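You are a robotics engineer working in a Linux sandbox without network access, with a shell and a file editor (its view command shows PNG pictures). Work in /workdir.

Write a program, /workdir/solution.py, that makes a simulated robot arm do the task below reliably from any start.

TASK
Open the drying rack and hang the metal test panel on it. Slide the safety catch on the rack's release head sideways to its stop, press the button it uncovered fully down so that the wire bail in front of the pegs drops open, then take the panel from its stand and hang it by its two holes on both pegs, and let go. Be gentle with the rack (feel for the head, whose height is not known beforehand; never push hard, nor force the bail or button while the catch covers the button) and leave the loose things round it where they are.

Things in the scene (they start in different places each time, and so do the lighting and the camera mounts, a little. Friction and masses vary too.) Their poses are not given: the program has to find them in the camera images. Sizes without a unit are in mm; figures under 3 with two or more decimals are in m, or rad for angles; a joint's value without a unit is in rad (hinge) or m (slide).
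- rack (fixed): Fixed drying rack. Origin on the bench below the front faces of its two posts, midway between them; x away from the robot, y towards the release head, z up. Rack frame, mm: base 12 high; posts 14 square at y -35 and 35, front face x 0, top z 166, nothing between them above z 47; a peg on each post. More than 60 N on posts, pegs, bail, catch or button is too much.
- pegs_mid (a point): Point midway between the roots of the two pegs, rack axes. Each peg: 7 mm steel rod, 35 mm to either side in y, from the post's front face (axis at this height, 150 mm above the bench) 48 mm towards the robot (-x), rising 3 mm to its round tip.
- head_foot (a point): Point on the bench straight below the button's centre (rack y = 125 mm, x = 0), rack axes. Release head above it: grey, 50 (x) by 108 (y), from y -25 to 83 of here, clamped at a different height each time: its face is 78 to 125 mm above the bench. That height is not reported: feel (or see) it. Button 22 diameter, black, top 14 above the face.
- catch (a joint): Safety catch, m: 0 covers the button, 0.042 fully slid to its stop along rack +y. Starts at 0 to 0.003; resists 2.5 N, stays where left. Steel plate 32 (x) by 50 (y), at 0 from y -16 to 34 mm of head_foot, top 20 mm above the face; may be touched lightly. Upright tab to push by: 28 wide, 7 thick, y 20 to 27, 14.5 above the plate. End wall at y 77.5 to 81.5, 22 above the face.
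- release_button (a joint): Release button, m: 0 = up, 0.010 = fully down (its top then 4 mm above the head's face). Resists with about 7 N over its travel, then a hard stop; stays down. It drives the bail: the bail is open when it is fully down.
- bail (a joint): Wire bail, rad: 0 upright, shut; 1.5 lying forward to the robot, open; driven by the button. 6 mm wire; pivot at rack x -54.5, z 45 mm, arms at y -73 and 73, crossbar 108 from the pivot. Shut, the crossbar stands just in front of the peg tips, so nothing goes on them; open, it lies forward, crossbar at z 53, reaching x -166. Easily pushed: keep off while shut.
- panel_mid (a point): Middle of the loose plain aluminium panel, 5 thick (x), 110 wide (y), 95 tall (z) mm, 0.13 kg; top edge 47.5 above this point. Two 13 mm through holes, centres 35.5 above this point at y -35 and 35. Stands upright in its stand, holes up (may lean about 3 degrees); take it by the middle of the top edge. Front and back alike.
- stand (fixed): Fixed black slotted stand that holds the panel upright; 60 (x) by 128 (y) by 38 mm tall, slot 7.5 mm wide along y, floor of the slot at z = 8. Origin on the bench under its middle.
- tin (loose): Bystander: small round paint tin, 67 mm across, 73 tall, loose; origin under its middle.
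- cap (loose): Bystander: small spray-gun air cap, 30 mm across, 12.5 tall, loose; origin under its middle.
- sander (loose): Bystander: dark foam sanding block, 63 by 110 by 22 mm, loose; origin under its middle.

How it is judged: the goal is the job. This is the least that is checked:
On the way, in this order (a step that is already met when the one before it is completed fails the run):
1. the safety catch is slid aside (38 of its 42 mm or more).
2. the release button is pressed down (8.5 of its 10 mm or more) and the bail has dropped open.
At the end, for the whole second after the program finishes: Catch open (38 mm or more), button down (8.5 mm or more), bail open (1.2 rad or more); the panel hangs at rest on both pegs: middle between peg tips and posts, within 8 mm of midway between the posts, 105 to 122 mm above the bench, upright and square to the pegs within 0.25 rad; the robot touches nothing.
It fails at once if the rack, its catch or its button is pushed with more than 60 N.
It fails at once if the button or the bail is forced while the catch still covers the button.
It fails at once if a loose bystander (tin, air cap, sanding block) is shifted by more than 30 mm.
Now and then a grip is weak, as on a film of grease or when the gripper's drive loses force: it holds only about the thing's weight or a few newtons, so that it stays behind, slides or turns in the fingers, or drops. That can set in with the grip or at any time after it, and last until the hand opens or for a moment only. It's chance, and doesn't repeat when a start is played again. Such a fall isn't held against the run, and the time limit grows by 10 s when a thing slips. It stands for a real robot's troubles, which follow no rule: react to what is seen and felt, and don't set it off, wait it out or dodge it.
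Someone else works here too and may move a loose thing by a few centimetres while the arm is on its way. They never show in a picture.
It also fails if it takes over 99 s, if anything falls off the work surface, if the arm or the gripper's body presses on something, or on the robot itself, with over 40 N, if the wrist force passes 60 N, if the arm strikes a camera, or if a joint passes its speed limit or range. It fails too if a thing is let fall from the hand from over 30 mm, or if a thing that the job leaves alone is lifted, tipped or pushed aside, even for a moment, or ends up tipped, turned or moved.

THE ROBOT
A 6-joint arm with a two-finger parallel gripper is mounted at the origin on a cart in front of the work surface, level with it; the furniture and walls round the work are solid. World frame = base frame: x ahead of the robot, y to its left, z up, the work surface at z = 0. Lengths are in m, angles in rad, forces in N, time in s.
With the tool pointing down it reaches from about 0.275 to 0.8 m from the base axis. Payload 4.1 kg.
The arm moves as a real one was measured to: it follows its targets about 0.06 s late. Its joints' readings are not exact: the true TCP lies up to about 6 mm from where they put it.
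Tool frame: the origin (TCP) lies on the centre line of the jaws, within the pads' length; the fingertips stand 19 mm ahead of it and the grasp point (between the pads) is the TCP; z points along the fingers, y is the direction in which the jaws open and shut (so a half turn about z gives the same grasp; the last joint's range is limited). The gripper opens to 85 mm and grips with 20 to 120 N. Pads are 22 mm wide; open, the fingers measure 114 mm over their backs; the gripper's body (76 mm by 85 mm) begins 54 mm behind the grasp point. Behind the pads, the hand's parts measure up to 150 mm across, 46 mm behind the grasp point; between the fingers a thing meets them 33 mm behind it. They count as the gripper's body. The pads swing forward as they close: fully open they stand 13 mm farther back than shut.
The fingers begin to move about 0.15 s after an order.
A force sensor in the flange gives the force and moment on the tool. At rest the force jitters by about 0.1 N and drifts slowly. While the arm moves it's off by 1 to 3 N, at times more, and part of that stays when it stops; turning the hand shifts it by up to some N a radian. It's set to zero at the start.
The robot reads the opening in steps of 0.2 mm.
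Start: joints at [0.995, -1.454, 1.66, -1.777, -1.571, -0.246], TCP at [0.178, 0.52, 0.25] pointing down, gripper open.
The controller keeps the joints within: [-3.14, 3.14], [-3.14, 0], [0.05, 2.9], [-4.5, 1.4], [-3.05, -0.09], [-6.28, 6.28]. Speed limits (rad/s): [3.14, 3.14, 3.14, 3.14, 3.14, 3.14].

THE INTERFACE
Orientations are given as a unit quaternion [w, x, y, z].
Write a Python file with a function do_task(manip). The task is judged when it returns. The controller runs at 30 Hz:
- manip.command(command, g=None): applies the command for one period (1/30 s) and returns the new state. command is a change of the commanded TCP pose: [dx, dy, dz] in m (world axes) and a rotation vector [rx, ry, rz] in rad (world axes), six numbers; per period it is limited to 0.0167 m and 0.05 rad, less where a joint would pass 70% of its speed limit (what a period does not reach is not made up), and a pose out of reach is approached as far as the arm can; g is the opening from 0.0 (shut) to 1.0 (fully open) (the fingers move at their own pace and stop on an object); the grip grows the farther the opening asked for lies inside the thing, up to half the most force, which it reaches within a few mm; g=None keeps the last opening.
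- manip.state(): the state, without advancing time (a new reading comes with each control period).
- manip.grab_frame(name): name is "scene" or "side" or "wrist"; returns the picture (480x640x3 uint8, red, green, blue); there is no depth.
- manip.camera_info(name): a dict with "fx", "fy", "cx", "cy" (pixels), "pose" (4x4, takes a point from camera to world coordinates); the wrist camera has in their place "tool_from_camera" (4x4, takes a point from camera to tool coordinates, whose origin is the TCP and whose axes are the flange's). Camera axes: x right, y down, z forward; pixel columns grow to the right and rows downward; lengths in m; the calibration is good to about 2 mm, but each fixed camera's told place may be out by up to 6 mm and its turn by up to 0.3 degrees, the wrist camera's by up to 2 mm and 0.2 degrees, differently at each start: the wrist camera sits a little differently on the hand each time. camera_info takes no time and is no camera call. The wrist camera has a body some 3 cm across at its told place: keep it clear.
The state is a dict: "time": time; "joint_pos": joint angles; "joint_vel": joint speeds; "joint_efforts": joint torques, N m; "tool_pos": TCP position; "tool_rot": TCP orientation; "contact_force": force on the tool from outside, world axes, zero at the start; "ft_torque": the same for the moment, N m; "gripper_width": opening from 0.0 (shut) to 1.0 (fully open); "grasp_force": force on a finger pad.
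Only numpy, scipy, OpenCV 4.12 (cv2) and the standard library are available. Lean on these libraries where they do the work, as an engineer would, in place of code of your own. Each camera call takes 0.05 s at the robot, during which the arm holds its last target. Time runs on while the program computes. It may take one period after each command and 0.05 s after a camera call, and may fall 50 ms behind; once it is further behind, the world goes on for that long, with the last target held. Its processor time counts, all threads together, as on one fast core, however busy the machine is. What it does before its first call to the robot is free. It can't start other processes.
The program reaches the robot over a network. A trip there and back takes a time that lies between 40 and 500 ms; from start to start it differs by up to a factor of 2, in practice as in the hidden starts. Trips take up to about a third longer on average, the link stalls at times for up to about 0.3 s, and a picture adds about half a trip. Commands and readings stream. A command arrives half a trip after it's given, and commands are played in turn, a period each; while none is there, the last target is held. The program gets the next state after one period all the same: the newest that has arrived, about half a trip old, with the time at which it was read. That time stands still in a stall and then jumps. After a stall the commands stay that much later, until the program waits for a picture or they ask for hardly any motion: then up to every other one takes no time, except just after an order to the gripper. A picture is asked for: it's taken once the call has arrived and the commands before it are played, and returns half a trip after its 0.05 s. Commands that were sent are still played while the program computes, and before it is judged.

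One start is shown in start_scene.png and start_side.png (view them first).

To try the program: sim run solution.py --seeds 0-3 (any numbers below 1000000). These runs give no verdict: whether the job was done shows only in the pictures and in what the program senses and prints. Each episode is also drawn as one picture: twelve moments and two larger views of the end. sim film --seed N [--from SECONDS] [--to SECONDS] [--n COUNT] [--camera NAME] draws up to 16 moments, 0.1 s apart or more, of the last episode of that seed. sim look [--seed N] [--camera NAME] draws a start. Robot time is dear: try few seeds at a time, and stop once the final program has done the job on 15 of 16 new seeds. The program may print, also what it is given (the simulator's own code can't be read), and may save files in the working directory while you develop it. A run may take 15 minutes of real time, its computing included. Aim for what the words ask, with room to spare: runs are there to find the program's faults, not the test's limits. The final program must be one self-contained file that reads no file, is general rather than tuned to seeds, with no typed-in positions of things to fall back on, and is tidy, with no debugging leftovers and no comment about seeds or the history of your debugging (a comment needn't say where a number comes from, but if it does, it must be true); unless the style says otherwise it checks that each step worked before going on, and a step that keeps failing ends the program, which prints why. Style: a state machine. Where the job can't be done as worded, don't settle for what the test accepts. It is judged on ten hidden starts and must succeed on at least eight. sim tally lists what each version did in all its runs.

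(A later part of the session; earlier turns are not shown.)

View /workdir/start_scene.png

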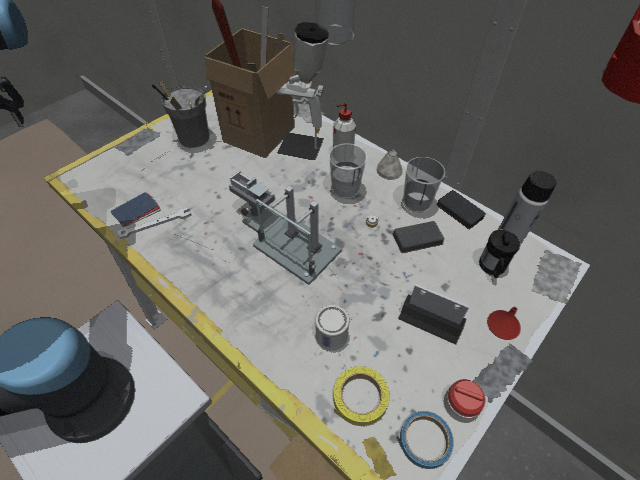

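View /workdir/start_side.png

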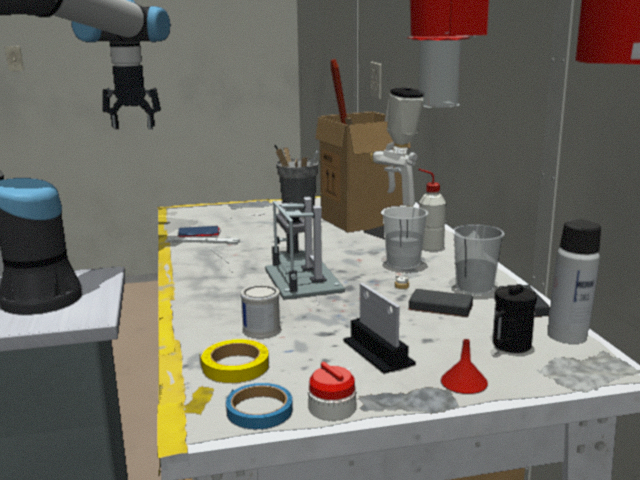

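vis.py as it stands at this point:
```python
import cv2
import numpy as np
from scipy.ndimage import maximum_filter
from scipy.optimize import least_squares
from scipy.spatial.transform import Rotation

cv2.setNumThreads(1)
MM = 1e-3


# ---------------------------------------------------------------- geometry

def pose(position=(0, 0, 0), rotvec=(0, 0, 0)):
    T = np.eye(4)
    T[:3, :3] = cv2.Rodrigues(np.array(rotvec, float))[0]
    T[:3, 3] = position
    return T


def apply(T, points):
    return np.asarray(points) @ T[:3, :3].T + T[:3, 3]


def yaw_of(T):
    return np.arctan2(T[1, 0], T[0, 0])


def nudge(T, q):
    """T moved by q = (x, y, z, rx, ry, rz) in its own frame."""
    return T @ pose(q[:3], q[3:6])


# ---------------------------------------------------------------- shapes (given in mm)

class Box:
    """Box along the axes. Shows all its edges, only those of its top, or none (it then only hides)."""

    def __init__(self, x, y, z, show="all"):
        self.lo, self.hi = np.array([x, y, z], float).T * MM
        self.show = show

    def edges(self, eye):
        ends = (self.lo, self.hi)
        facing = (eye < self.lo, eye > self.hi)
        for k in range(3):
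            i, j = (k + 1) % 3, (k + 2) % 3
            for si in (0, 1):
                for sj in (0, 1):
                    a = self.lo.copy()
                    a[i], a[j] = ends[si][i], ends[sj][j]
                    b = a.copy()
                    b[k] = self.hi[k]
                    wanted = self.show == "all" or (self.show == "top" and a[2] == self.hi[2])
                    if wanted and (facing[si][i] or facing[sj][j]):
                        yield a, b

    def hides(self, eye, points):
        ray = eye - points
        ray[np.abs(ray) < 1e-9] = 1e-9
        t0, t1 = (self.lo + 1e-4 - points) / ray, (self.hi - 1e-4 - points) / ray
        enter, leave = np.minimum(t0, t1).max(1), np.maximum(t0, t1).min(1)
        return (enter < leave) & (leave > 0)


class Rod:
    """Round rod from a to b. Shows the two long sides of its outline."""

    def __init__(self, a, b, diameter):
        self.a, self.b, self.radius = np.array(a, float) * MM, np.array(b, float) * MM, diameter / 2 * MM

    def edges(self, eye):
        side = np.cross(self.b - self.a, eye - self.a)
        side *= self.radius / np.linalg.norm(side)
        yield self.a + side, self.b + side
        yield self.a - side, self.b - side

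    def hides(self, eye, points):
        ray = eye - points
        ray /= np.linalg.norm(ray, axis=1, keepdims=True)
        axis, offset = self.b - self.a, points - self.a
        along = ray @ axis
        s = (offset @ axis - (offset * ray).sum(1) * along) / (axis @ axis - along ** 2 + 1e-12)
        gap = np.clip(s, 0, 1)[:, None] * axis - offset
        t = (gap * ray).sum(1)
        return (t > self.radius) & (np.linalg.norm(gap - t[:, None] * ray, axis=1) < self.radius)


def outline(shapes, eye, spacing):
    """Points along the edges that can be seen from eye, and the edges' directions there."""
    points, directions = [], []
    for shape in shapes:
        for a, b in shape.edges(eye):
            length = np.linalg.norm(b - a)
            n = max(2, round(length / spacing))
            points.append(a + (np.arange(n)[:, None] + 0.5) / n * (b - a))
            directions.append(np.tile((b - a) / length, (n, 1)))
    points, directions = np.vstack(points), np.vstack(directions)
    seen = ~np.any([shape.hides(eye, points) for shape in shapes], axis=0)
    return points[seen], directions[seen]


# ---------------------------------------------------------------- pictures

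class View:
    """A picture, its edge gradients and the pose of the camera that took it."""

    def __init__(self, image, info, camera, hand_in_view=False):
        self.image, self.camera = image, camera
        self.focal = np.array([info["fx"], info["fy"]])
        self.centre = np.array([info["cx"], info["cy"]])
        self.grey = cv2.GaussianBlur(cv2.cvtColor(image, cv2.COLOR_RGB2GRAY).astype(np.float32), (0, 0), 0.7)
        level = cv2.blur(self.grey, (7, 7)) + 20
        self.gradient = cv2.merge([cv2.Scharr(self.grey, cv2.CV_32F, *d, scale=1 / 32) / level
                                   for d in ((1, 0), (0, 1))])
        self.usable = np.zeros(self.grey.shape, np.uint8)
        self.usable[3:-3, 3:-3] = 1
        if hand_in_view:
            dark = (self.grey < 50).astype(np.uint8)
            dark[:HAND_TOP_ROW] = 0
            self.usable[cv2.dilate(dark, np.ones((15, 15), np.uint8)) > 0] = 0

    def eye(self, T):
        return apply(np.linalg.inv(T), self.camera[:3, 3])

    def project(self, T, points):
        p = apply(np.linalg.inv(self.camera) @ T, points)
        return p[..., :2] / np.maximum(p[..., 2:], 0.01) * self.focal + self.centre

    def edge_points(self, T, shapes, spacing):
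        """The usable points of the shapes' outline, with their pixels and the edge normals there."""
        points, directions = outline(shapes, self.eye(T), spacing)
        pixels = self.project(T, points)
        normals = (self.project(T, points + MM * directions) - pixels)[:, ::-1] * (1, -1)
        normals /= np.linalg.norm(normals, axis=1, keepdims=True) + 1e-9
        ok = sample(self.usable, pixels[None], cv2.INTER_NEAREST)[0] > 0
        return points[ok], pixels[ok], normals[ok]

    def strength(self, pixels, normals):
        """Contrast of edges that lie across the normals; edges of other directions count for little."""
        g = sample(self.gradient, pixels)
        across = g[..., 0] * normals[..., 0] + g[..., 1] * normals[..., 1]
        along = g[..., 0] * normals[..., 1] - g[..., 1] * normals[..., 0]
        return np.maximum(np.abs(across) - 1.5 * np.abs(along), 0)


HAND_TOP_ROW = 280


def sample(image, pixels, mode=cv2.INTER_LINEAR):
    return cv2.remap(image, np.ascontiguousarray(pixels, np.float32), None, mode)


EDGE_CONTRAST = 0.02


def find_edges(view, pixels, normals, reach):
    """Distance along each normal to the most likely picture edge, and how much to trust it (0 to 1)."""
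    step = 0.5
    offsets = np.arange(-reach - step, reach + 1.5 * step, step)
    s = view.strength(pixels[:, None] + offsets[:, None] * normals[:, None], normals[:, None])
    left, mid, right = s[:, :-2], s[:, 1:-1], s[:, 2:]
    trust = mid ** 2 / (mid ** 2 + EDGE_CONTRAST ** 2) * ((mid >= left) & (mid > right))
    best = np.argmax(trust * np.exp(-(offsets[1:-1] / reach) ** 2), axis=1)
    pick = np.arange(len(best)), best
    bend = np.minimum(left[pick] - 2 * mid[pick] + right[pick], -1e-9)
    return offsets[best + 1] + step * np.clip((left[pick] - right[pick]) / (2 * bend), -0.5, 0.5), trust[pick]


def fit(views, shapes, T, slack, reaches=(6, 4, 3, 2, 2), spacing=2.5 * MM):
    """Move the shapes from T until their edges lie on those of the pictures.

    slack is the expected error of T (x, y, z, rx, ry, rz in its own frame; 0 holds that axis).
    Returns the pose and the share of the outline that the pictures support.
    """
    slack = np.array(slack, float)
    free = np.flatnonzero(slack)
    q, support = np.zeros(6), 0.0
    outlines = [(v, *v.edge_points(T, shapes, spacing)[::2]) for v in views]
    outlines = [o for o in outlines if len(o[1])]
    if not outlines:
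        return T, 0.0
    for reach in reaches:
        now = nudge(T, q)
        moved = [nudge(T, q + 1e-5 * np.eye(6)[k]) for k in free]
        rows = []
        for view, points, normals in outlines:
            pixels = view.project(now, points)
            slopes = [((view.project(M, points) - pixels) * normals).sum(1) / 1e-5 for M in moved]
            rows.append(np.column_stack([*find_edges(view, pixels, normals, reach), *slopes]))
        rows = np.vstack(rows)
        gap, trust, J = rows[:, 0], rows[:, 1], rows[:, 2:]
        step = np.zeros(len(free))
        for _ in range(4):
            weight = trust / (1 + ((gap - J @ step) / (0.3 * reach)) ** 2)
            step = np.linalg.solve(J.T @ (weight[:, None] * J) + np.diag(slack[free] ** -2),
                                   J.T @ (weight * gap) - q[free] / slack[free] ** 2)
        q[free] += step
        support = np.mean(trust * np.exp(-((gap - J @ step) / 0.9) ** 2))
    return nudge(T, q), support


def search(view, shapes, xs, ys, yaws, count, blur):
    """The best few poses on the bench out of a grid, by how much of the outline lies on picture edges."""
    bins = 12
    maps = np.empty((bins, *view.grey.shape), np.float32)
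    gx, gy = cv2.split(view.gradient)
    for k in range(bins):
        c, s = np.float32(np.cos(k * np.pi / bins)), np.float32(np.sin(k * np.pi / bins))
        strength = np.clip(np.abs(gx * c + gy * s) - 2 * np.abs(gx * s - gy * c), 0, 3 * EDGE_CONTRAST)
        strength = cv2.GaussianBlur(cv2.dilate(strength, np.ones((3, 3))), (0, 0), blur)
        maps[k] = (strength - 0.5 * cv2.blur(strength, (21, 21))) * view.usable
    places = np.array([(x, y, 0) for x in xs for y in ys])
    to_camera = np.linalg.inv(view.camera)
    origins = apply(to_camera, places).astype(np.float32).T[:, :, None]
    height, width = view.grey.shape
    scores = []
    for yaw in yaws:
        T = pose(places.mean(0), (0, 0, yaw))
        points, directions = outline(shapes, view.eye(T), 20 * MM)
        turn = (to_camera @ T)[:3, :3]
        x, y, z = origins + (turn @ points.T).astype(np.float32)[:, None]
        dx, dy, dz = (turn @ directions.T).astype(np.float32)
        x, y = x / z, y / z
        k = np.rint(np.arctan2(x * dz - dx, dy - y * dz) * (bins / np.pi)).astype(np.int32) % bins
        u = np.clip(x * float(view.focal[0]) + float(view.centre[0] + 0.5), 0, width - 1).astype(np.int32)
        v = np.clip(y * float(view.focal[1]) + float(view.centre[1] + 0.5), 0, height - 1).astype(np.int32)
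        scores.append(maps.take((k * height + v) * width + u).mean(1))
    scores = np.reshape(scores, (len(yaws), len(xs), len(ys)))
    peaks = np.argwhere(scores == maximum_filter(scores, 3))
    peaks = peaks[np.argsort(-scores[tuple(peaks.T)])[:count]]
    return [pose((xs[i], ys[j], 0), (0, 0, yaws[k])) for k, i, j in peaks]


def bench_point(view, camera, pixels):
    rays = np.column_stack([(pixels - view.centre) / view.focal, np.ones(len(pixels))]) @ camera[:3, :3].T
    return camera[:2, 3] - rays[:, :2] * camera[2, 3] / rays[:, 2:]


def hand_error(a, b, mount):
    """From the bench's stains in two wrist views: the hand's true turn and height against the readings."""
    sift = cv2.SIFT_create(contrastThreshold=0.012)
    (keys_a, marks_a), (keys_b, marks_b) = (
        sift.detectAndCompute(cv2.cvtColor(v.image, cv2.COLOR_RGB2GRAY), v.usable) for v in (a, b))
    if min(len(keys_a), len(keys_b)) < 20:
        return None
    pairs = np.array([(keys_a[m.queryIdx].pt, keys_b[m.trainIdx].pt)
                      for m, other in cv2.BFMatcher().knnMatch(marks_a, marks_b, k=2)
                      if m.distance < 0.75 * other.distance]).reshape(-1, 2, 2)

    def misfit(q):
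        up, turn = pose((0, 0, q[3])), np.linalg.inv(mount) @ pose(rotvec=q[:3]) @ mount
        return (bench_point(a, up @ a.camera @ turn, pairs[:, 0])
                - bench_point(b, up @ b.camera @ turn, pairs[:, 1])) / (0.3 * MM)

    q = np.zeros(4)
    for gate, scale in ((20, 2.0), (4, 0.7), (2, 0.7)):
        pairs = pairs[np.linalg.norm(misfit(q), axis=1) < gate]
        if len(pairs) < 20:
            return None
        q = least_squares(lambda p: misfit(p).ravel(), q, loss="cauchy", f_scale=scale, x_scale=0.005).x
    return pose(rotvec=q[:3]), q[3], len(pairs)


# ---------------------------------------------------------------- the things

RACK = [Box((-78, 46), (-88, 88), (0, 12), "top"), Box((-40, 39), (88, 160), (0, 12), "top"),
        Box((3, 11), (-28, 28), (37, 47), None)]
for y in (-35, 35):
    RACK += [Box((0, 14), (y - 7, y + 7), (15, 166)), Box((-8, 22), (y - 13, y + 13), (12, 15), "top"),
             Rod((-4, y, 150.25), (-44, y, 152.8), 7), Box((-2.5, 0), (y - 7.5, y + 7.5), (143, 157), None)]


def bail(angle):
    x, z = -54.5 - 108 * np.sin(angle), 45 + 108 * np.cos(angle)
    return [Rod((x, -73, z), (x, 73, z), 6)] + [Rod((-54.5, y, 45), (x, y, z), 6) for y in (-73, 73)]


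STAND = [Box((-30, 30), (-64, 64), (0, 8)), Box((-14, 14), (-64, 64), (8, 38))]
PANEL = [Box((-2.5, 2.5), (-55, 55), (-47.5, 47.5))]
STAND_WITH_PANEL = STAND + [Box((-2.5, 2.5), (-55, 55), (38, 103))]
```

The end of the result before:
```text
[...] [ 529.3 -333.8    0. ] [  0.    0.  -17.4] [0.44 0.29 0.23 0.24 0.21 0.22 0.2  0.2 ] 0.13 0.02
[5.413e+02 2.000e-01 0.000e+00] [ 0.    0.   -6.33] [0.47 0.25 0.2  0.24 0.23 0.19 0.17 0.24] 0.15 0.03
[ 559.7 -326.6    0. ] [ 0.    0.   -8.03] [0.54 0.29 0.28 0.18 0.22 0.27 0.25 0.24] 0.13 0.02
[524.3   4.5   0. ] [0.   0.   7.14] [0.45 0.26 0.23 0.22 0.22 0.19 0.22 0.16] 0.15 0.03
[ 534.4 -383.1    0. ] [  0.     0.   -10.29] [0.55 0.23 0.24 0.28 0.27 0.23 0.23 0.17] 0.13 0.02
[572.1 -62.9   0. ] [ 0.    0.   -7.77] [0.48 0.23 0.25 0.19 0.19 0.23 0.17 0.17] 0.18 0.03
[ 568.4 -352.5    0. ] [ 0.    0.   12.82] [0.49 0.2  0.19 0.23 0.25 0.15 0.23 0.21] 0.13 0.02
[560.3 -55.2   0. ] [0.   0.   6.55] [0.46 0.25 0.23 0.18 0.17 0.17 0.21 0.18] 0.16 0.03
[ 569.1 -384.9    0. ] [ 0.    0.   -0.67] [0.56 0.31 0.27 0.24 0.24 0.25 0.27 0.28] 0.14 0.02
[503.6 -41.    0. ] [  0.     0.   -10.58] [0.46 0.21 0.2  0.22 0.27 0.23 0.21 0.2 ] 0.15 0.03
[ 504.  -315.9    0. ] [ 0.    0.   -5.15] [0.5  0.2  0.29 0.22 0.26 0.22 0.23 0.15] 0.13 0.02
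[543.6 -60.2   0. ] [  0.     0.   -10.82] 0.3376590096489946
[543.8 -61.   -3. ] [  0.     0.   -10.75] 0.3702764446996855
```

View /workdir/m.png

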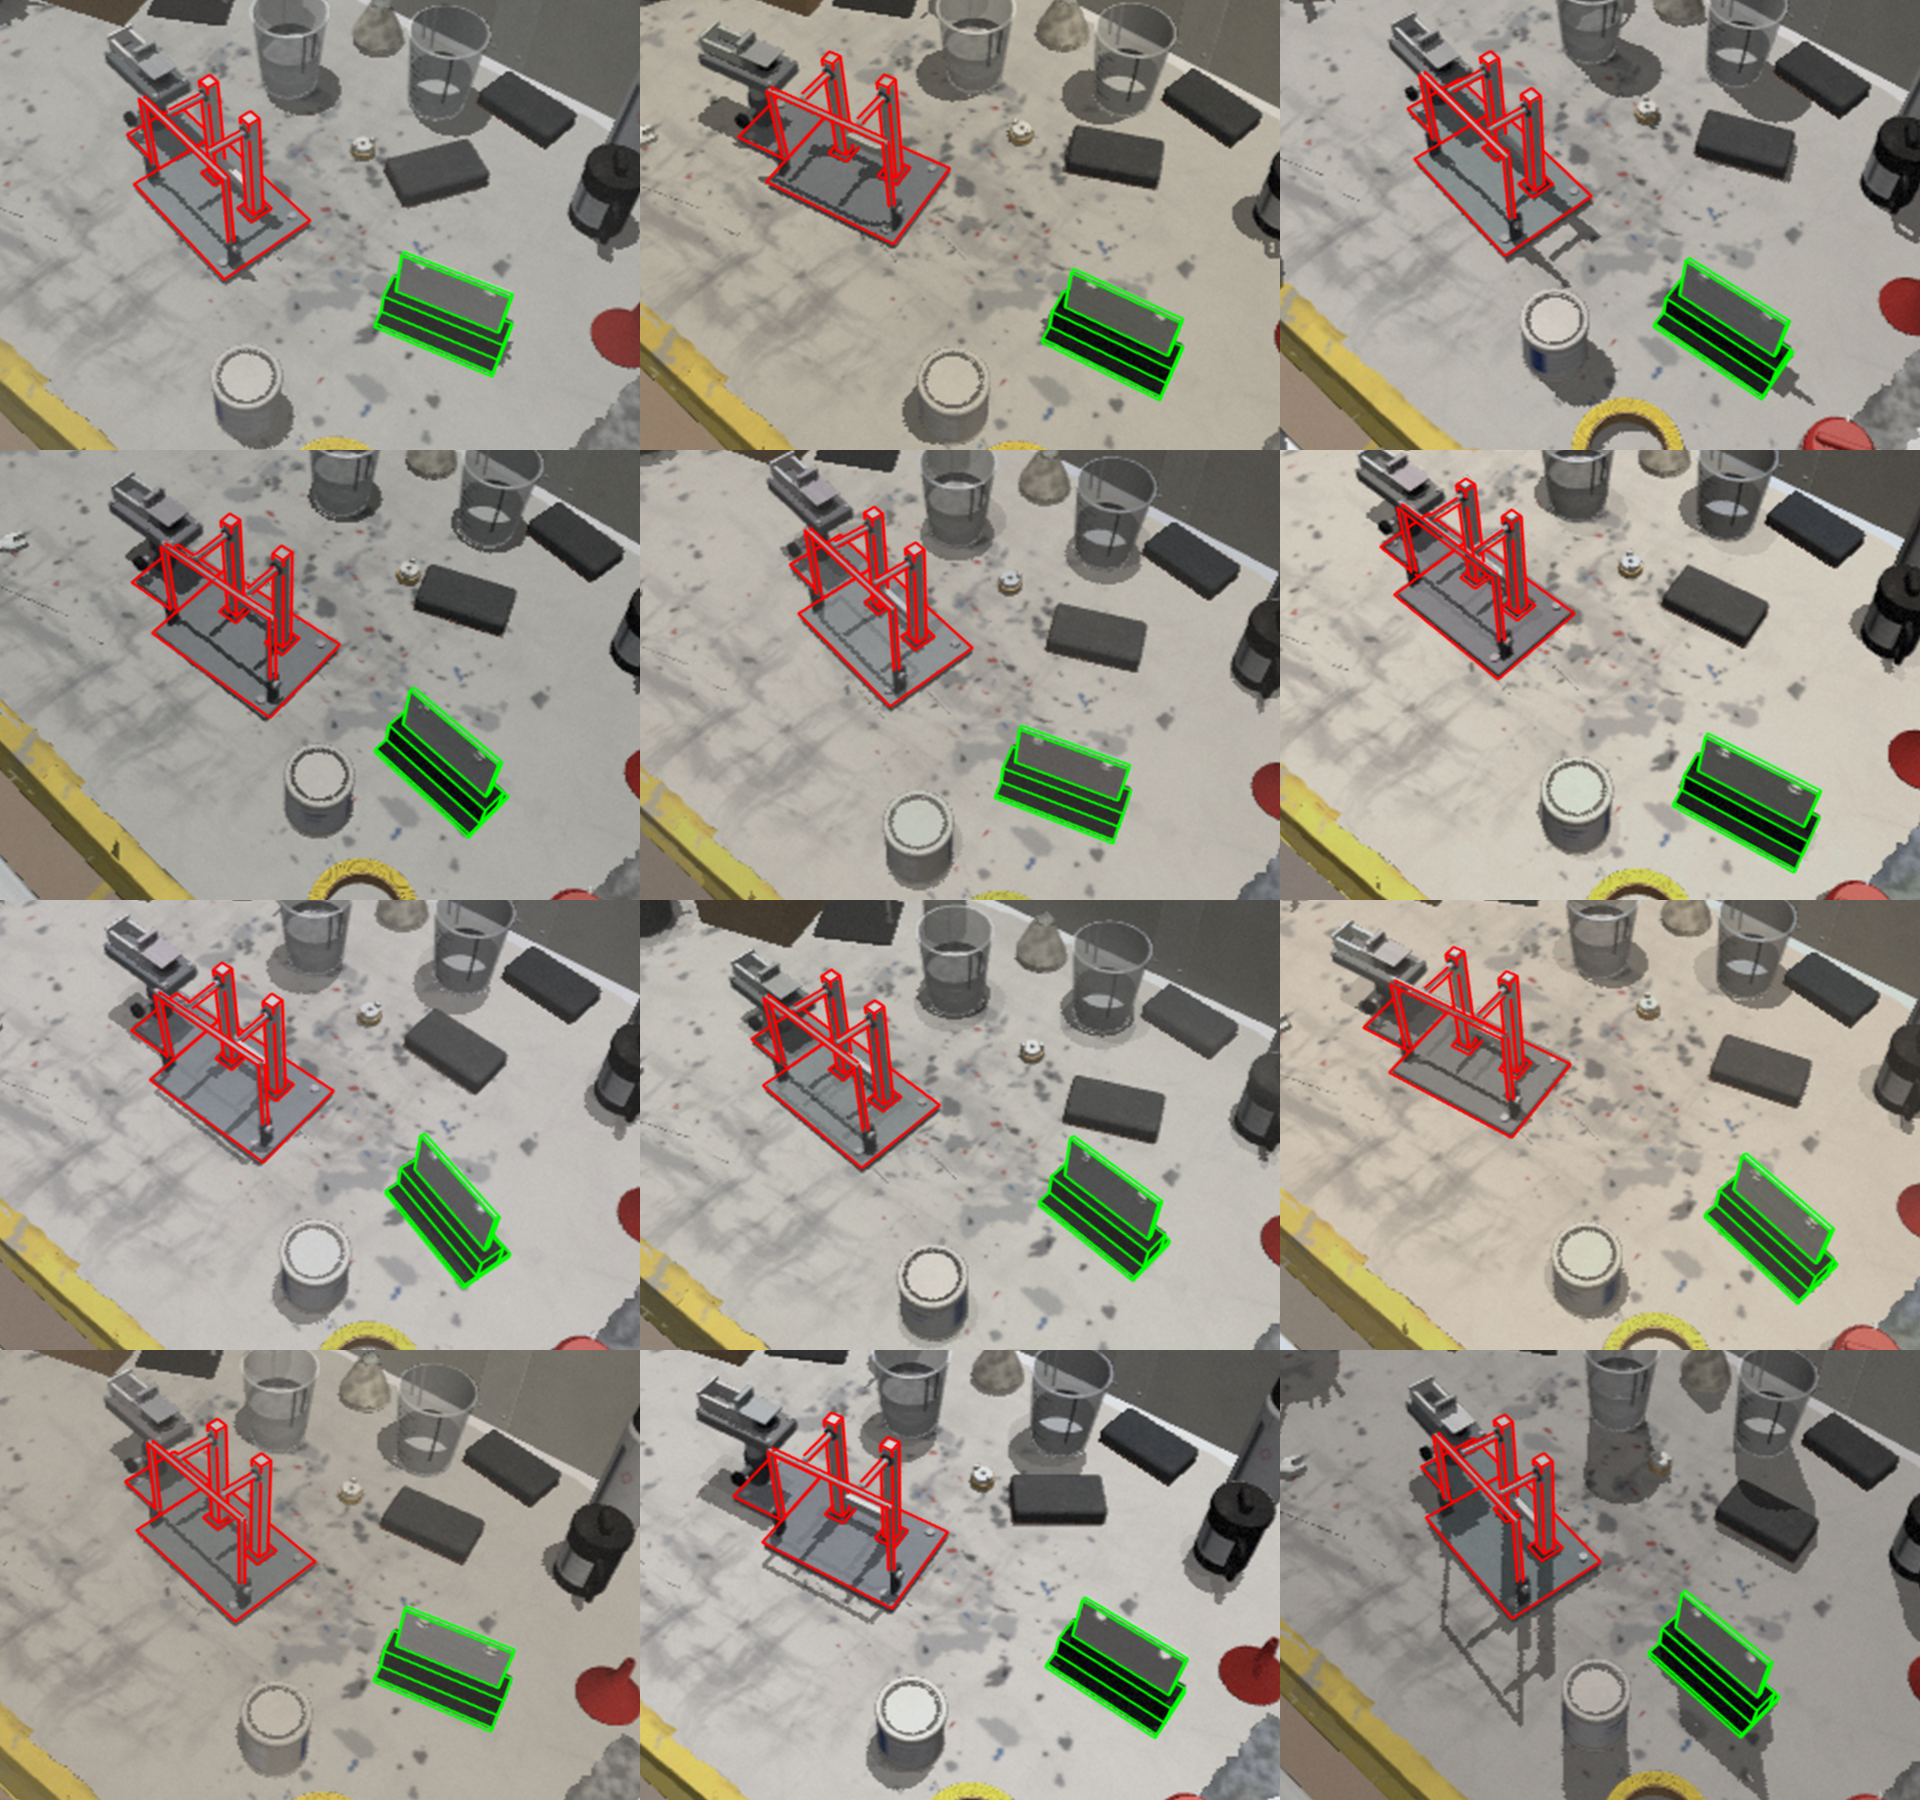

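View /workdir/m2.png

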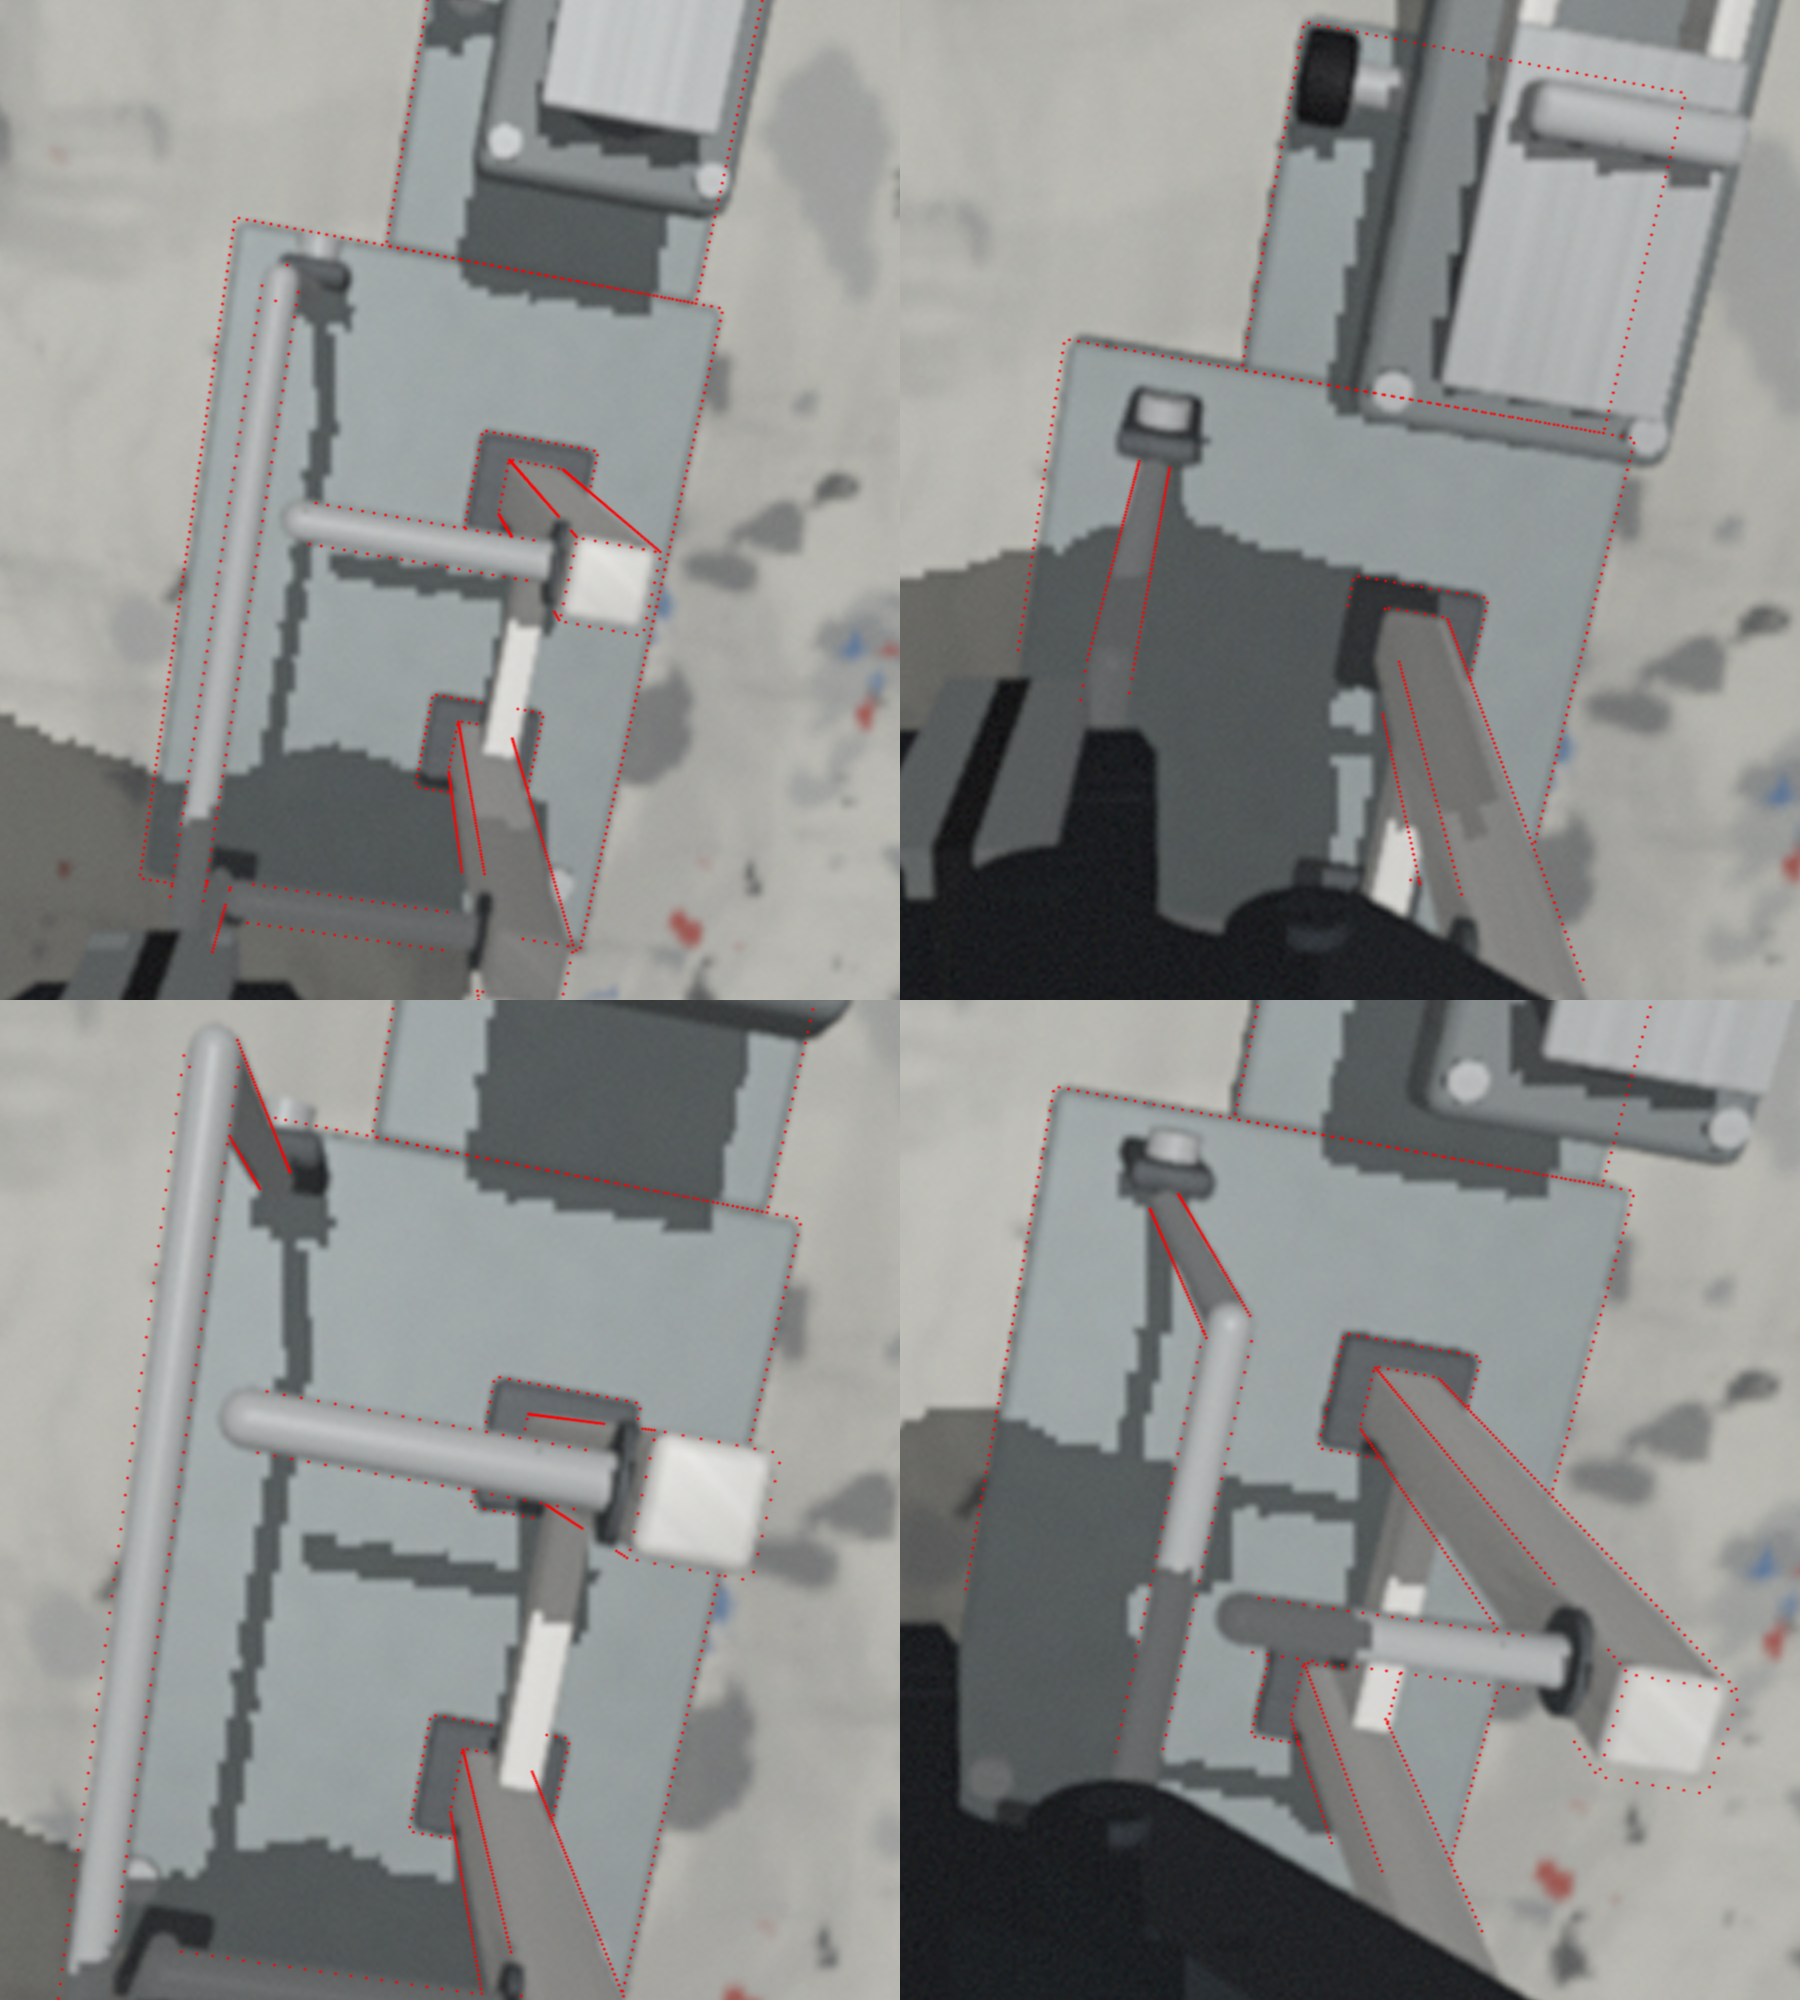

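```bash
cd /workdir; python3 - <<'E'
s=open('vis.py').read()
s=s.replace('''"""Box along the axes. Shows all its edges, only those of its top, or none (it then only hides)."""''','''"""Box along the axes. Shows "all" its edges, its "top" or "upright" ones, or None (it then only hides)."""''')
s=s.replace('''wanted = self.show == "all" or (self.show == "top" and a[2] == self.hi[2])
                    if wanted and''','''kind = "upright" if k == 2 else "top" if a[2] == self.hi[2] else "bottom"
                    if self.show in ("all", kind) and''')
s=s[:s.index('RACK = [')]+'''def rack_shapes():
    shapes = [Box((-78, 46), (-88, 88), (0, 12), "top"), Box((-40, 39), (88, 160), (0, 12), "top"),
              Box((3, 11), (-28, 28), (37, 47), None)]
    for y in (-35, 35):
        shapes += [Box((-8, 22), (y - 13, y + 13), (12, 15), "top"),
                   Box((0.3, 13.7), (y - 6.7, y + 6.7), (15, 165), "upright"),
                   Box((0.7, 13.3), (y - 6.3, y + 6.3), (165, 165.6), "top"),
                   Box((-2.5, 0), (y - 7.5, y + 7.5), (143, 157), None),
                   Rod((-4, y, 150.25), (-44, y, 152.8), 7)]
    return shapes


def bail_shapes(angle):
    x, z = -54.5 - 108 * np.sin(angle), 45 + 108 * np.cos(angle)
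    return [Rod((x, -73, z), (x, 73, z), 6)] + [Rod((-54.5, y, 45), (x, y, z), 6) for y in (-73, 73)]


def catch_shapes(slid):
    """The catch, slid by so many mm, from the point of the head's face under the button."""
    return [Box((-16, 16), (slid - 16, slid + 34), (17, 20), "top"),
            Box((-14, 14), (slid + 20, slid + 27), (20, 34.5), None)]


RACK = rack_shapes()
SLIDEWAY = [Box((-16, -11), (37, 77.5), (0, 16.5), "top"), Box((11, 16), (37, 77.5), (0, 16.5), "top"),
            Box((-17, 17), (77.5, 81.5), (0, 22), "top")]
STAND = [Box((-30, 30), (-64, 64), (0, 8)), Box((-14, 14), (-64, 64), (8, 38))]
PANEL = [Box((-2.5, 2.5), (-55, 55), (-95, 0))]
PANEL_ABOVE_STAND = [Box((-2.5, 2.5), (-55, 55), (-65, 0))]
STAND_WITH_PANEL = STAND + [Box((-2.5, 2.5), (-55, 55), (38, 103))]
'''
s=s.replace("return pose(rotvec=q[:3]), q[3], len(pairs)","return pose(rotvec=q[:3]), q[3]")
open('vis.py','w').write(s)
E
cat > ctl.py <<'E'


# ---------------------------------------------------------------- the arm

PERIOD = 1 / 30
FULL_OPENING = 85
HAND_DOWN = np.array([[0, 1, 0, 0], [1, 0, 0, 0], [0, 0, -1, 0], [0, 0, 0, 1.0]])


def at(frame, x, y, z):
    """The frame moved by x, y, z mm along its own axes."""
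    return frame @ pose(np.array([x, y, z]) * MM)


def hand_at(frame, x, y, z):
    """Hand pose at x, y, z mm of the frame: pointing down, jaws along its x, camera to its +y side."""
    return at(frame, x, y, z) @ HAND_DOWN


def place_in(frame, T):
    """The position of T in the frame, mm."""
    return (np.linalg.inv(frame) @ T)[:3, 3] / MM


class Arm:
    """Moves, guarded pushes and pictures, in hand poses corrected for the errors of the joints' readings."""

    def __init__(self, manip):
        self.manip = manip
        self.state = manip.state()
        self.mount = manip.camera_info("wrist")["tool_from_camera"]
        self.turn, self.lift = np.eye(4), np.eye(4)
        self.opening = 1.0
        self.target = self.hand

    @property
    def hand(self):
        turn = Rotation.from_quat(np.roll(self.state["tool_rot"], -1))
        return self.lift @ pose(self.state["tool_pos"], turn.as_rotvec()) @ self.turn

    @property
    def width(self):
        return self.state["gripper_width"] * FULL_OPENING

    def correct(self, turn, rise, views):
        """Take a measured error of the readings into account, in these wrist views too."""
        lift = pose((0, 0, rise))
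        self.turn, self.lift = self.turn @ turn, lift @ self.lift
        self.target = lift @ self.target @ turn
        for view in views:
            view.camera = lift @ view.camera @ np.linalg.inv(self.mount) @ turn @ self.mount

    def step(self, T):
        turn = cv2.Rodrigues(T[:3, :3] @ self.target[:3, :3].T)[0].ravel()
        self.state = self.manip.command(np.r_[T[:3, 3] - self.target[:3, 3], turn], self.opening)
        self.target = T

    def wait(self, seconds):
        """Hold still, and return the mean force over that time."""
        forces = []
        for _ in range(round(seconds / PERIOD)):
            self.step(self.target)
            forces.append(self.state["contact_force"])
        return np.mean(forces, axis=0)

    def settle(self):
        """Wait until the readings show the arm at rest at its target; False if they don't in time."""
        for _ in range(round(1.5 / PERIOD)):
            if (np.linalg.norm(place_in(self.target, self.hand)) < 0.3
                    and np.abs(self.state["joint_vel"]).max() < 0.012):
                return True
            self.step(self.target)
        return False

    def move(self, *goals, speed=0.3, settle=True):
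        """Move through the goals in straight lines."""
        for goal in goals:
            start = self.target
            shift = goal[:3, 3] - start[:3, 3]
            turn = cv2.Rodrigues(goal[:3, :3] @ start[:3, :3].T)[0].ravel()
            length, angle = np.linalg.norm(shift), np.linalg.norm(turn)
            seconds = max(1.5 * length / speed, 1.5 * angle, np.sqrt(6 * length / 1.5), np.sqrt(angle), 0.1)
            for u in np.linspace(0, 1, int(seconds / PERIOD) + 2)[1:]:
                u = u * u * (3 - 2 * u)
                T = pose(start[:3, 3] + u * shift, u * turn)
                T[:3, :3] = T[:3, :3] @ start[:3, :3]
                self.step(T)
        if settle:
            self.settle()

    def push(self, goal, limit, lead, rest):
        """Creep to the goal; stop and return True once the force is limit N away from rest.

        The target stays within lead mm of the newest reading, which bounds the overshoot however slow the link.
        """
        start = self.target
        shift = goal[:3, 3] - start[:3, 3]
        length = np.linalg.norm(shift)
        direction, sent = shift / length, 0.0
        for _ in range(round(12 / PERIOD)):
            reached = (self.hand[:3, 3] - start[:3, 3]) @ direction
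            force = np.linalg.norm(self.state["contact_force"] - rest)
            if force > limit:
                return True
            if reached > length - 0.3 * MM:
                return False
            sent += np.clip(min(reached + lead * MM + force * GIVE, length) - sent, 0, lead * MM / 4)
            self.step(pose(sent * direction) @ start)
        return True

    def set_jaws(self, width):
        """Order an opening in mm, and wait until the fingers are there or have stopped on something."""
        self.opening = width / FULL_OPENING
        for _ in range(round(2.5 / PERIOD)):
            before = self.width
            self.step(self.target)
            squeezing = width < self.width and self.state["grasp_force"] > 0.5 and abs(self.width - before) < 0.1
            if abs(self.width - width) < 0.7 or squeezing:
                break

    def look(self, name="wrist"):
        image, info = self.manip.grab_frame(name), self.manip.camera_info(name)
        self.state = self.manip.state()
        if name == "wrist":
            return View(image, info, self.hand @ self.mount, hand_in_view=True)
        return View(image, info, info["pose"])


GIVE = 0.02 * MM

# ---------------------------------------------------------------- the job

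FINGERTIP = 19
GRIP_DEPTH = 10
ON_BENCH = (0.01, 0.01, 0, 0, 0, 0.05)


class Stop(Exception):
    """The job can't go on."""


def best_fit(views, shapes, starts, slack, **options):
    return max((fit(views, shapes, T, slack, **options) for T in starts), key=lambda result: result[1])


class Job:
    def __init__(self, manip):
        self.arm = Arm(manip)

    def log(self, *a):
        print("  %.1f" % self.arm.state["time"], *[ps(x) if getattr(x, "shape", 0) == (4, 4) else np.round(x, 2) if not isinstance(x, str) else x for x in a])

    def survey(self):
        view = self.arm.look("scene")
        found = []
        for shapes in (RACK + bail_shapes(0), STAND_WITH_PANEL):
            starts = search(view, shapes, np.arange(0.35, 0.75, 0.007), np.arange(-0.55, 0.4, 0.007), np.arange(-0.7, 0.71, 0.1), 8, 1.0)
            found.append(best_fit([view], shapes, starts, ON_BENCH, reaches=(4, 3, 2, 2), spacing=5 * MM))
        (self.rack, a), (self.stand, b) = found
        self.log(self.rack, a, self.stand, b)
        return self.inspect_rack

    def inspect_rack(self):
        arm = self.arm
        arm.opening = 0.0
        views = []
        for x, y in ((-85, 90), (-5, 90), (-40, -25)):
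            arm.move(hand_at(self.rack, x, y, 225))
            views.append(arm.look())
        error = hand_error(views[0], views[1], arm.mount)
        self.log(error[0], error[1] / MM)
        arm.correct(*error, views)
        guess = self.rack
        self.rack, s = fit(views[2:], RACK + bail_shapes(0), guess, ON_BENCH, reaches=(20, 14, 10, 6, 4, 3, 2, 2))
        self.log("rack", self.rack, s)
        head, s = best_fit(views[:2], SLIDEWAY + catch_shapes(1.5), [at(self.rack, 0, 125, z) for z in range(76, 130, 3)], (0.001, 0.001, 0.003, 0, 0, 0), reaches=(4, 3, 2))
        self.head = head
        self.log("head", place_in(self.rack, head), s)
        return self.feel_head

    def feel_head(self):
        arm = self.arm
        arm.move(hand_at(self.rack, 0, 125, 210), hand_at(self.head, 0, 0, 20 + FINGERTIP + 7))
        rest = arm.wait(0.2)
        hit = arm.push(hand_at(self.head, 0, 0, 20 + FINGERTIP - 7), 3, 0.8, rest)
        off = place_in(self.head, arm.hand)[2] - 20 - FINGERTIP
        self.log("felt", hit, off)
        self.felt = at(self.head, 0, 0, off)
        return self.slide_catch

    def slide_catch(self):
        arm = self.arm
        z = 20 + FINGERTIP + 5
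        arm.move(hand_at(self.felt, 0, 0, z))
        rest = arm.wait(0.2)
        hit = arm.push(hand_at(self.felt, 0, 46, z), 10, 5, rest)
        self.log("slide", hit, place_in(self.felt, arm.hand))
        hit = arm.push(hand_at(self.felt, 0, 56, z), 8, 0.8, rest)
        self.log("slide", hit, place_in(self.felt, arm.hand))
        arm.move(hand_at(self.felt, 0, 0, z + 10))
        view = arm.look()
        T, s = best_fit([view], catch_shapes(0), [at(self.head, 0, y, 0) for y in range(0, 44, 2)], (0.001, 0.002, 0, 0, 0, 0), reaches=(4, 3, 2))
        self.log("catch", place_in(self.head, T), s)
        if place_in(self.head, T)[1] < 39:
            raise Stop("catch")
        return self.press_button

    def press_button(self):
        arm = self.arm
        arm.move(hand_at(self.felt, 0, 0, 14 + FINGERTIP + 2))
        rest = arm.wait(0.2)
        hit = arm.push(hand_at(self.felt, 0, 0, 6 + FINGERTIP), 15, 2, rest)
        hit = arm.push(hand_at(self.felt, 0, 0, 1 + FINGERTIP), 15, 0.6, rest)
        self.log("button", hit, place_in(self.felt, arm.hand)[2] - FINGERTIP)
        arm.move(hand_at(self.rack, 0, 125, 215), hand_at(self.rack, -60, -25, 215))
        view = arm.look()
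        self.log("bail", [fit([view], bail_shapes(a), self.rack, (0.001, 0.001, 0.001, 0, 0, 0), reaches=(3, 2))[1] for a in (0, 1.2, 1.3, 1.4, 1.5)])
        self.rack, s = fit([view], RACK, self.rack, ON_BENCH, reaches=(3, 2, 2))
        self.log("rack", self.rack, s)
        return self.find_panel

    def find_panel(self):
        arm = self.arm
        arm.opening = 35 / FULL_OPENING
        views = []
        for x in (-70, 10):
            arm.move(hand_at(self.stand, x, -35, 200))
            views.append(arm.look())
        error = hand_error(views[0], views[1], arm.mount)
        if error:
            self.log("stand error", error[0], error[1] / MM)
        self.stand, s = best_fit(views, STAND_WITH_PANEL, [at(self.stand, x, y, 0) for x in (-10, -5, 0, 5, 10) for y in (-8, 0, 8)], ON_BENCH, reaches=(8, 6, 4, 3, 2, 2), spacing=4 * MM)
        self.log("stand", self.stand, s)
        self.stand, s = fit(views, STAND + [Box((-5, 5), (-60, 60), (38, 103), None)], self.stand, ON_BENCH, reaches=(4, 3, 2))
        self.log("stand", self.stand, s)
        starts = [at(self.stand, 0, y, 23) @ pose(rotvec=(0, lean, 0)) @ pose((0, 0, 0.080)) for lean in (-0.06, -0.03, 0, 0.03, 0.06) for y in (-6, 0, 6)]
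        self.panel, s = best_fit(views, PANEL_ABOVE_STAND, starts, (0.002, 0.004, 0.002, 0, 0.03, 0.02))
        self.log("panel", np.linalg.inv(self.stand) @ self.panel, s)
        return self.grasp_panel

    def grasp_panel(self):
        arm = self.arm
        y = place_in(self.stand, self.panel)[1]
        arm.move(hand_at(self.stand, 0, y, 103 + FINGERTIP + 10))
        rest = arm.wait(0.1)
        hit = arm.push(hand_at(self.stand, 0, y, 103 - GRIP_DEPTH), 8, 8, rest)
        arm.settle()
        arm.set_jaws(0)
        f = arm.wait(0.2)
        self.log("grip", hit, arm.width, arm.state["grasp_force"], f - rest)
        view = arm.look()
        T, s = best_fit([view], PANEL_ABOVE_STAND, [at(self.stand, x, y, 103) for x in (-2, 0, 2)], (0.002, 0.002, 0, 0, 0.01, 0.01), spacing=MM)
        self.held = np.linalg.inv(arm.hand) @ T
        self.log("held", HAND_DOWN @ self.held, s)
        arm.move(hand_at(self.stand, 0, y, 103 - GRIP_DEPTH + 40), speed=0.1)
        self.check_held()
        arm.move(hand_at(self.stand, 0, y, 195), hand_at(self.rack, -80, -125, 195), hand_at(self.rack, -65, 0, 190), hand_at(self.rack, -62, 0, 155))
        return self.hang

    def check_held(self):
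        arm = self.arm
        view = arm.look()
        T, s = fit([view], PANEL, arm.hand @ self.held, (0.0001, 0.005, 0.005, 0.05, 0, 0), spacing=MM)
        self.log("now", HAND_DOWN @ np.linalg.inv(arm.hand) @ T, s, arm.width, arm.state["grasp_force"])
        return view

    def hang(self):
        arm = self.arm
        view = self.check_held()
        arm.look("scene")
        arm.look("side")
        rack, s = fit([view], RACK, self.rack, (0.002, 0.002, 0, 0, 0, 0), reaches=(3, 2, 2))
        self.log("rack", rack, s)
        grip = np.linalg.inv(self.held)
        arm.move(at(self.rack, -56, 0, 165) @ grip)
        rest = arm.wait(0.2)
        hit = arm.push(at(self.rack, -40, 0, 164.7) @ grip, 5, 1.5, rest)
        self.log("insert", hit, place_in(self.rack, arm.hand @ self.held), arm.state["contact_force"] - rest)
        if hit:
            raise Stop("hit")
        hit = arm.push(at(self.rack, -20, 0, 163.3) @ grip, 5, 4, rest)
        self.log("insert", hit, place_in(self.rack, arm.hand @ self.held), arm.state["contact_force"] - rest)
        rest = arm.wait(0.3)
        for d in ((0, 7, 0), (0, -7, 0), (0, 0, 7), (0, 0, -7)):
            arm.move(at(self.rack, -20, 0, 163.3) @ grip)
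            hit = arm.push(at(self.rack, -20, d[1], 163.3 + d[2]) @ grip, 2.5, 0.5, rest)
            self.log("probe", hit, place_in(self.rack, arm.hand @ self.held) - (-20, 0, 163.3), arm.state["contact_force"] - rest)
        arm.set_jaws(25)
        arm.move(hand_at(self.rack, -20, 0, 215), hand_at(self.rack, -60, -35, 240))
        view = arm.look()
        T, s = best_fit([view], PANEL, [at(self.rack, x, 0, 160) for x in range(-40, 0, 3)], (0.003, 0.003, 0.001, 0, 0.03, 0.03))
        self.log("hung", np.linalg.inv(self.rack) @ T, s)
        arm.look("scene")


def ps(T):
    return "%s %s" % ((T[:3, 3] * 1e3).round(1), np.degrees(Rotation.from_matrix(T[:3, :3]).as_euler("xyz")).round(2))


def do_task(manip):
    state = Job(manip).survey
    while state:
        state = state()
E
cat > rec.py <<'E'


_do_task = do_task
def do_task(manip):
    import pickle, time
    np.set_printoptions(suppress=True)
    shots, log = [], []
    class P:
        state = staticmethod(manip.state); camera_info = staticmethod(manip.camera_info)
        def command(self, c, g=None):
            s = manip.command(c, g); log.append((np.array(c), g, s)); return s
        def grab_frame(self, n):
            im = manip.grab_frame(n); shots.append((n, im, manip.camera_info(n), manip.state())); return im
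    try:
        _do_task(P())
    finally:
        name = 'data/run_%d.pk' % (time.time() * 1000 % 1e9)
        print(name)
        pickle.dump((shots, log), open(name, 'wb'))
E
cat vis.py ctl.py rec.py > try.py; sim run try.py --seeds 0
```

```text
seed 0: stopped at 9.24 s: the program stopped with an error, or used up its computing time (9.24 s, 0.92 s of it while the program computed)
  peaks (forces smoothed over 0.04 s; joint_speed as a share of its limit): {'wrist_N': 4.77, 'joint_speed': 0.25}
  printed:
    Traceback (most recent call last):
      File "/workdir/try.py", line 613, in do_task
        _do_task(P())
        ~~~~~~~~^^^^^
      File "/workdir/try.py", line 598, in do_task
        state = state()
      File "/workdir/try.py", line 482, in feel_head
        self.log("felt", hit, off)
        ~~~~~~~~^^^^^^^^^^^^^^^^^^
      File "/workdir/try.py", line 446, in log
        print("  %.1f" % self.arm.state["time"], *[ps(x) if getattr(x, "shape", 0) == (4, 4) else np.round(x, 2) if not isinstance(x, str) else x for x in a])
                                                                                                  ~~~~~~~~^^^^^^
    numpy._core._exceptions._UFuncOutputCastingError: Cannot cast ufunc 'multiply' output from dtype('float64') to dtype('bool') with casting rule 'same_kind'
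      0.1 [545.2 -62.1   0. ] [  0.     0.   -11.28] 0.49 [ 554.3 -347.8    0. ] [ 0.    0.   12.62] 0.53
      5.8 [0. 0. 0.] [-0.41  0.17  0.75] -3.2
      5.8 rack [543.9 -59.4   0. ] [  0.     0.   -10.81] 0.43
      5.8 head [  0.12 124.99 103.79] 0.57
    data/run_214368475.pk
seed 0 drawn, picture: /workdir/pics/film_14_0.png
1 run
```

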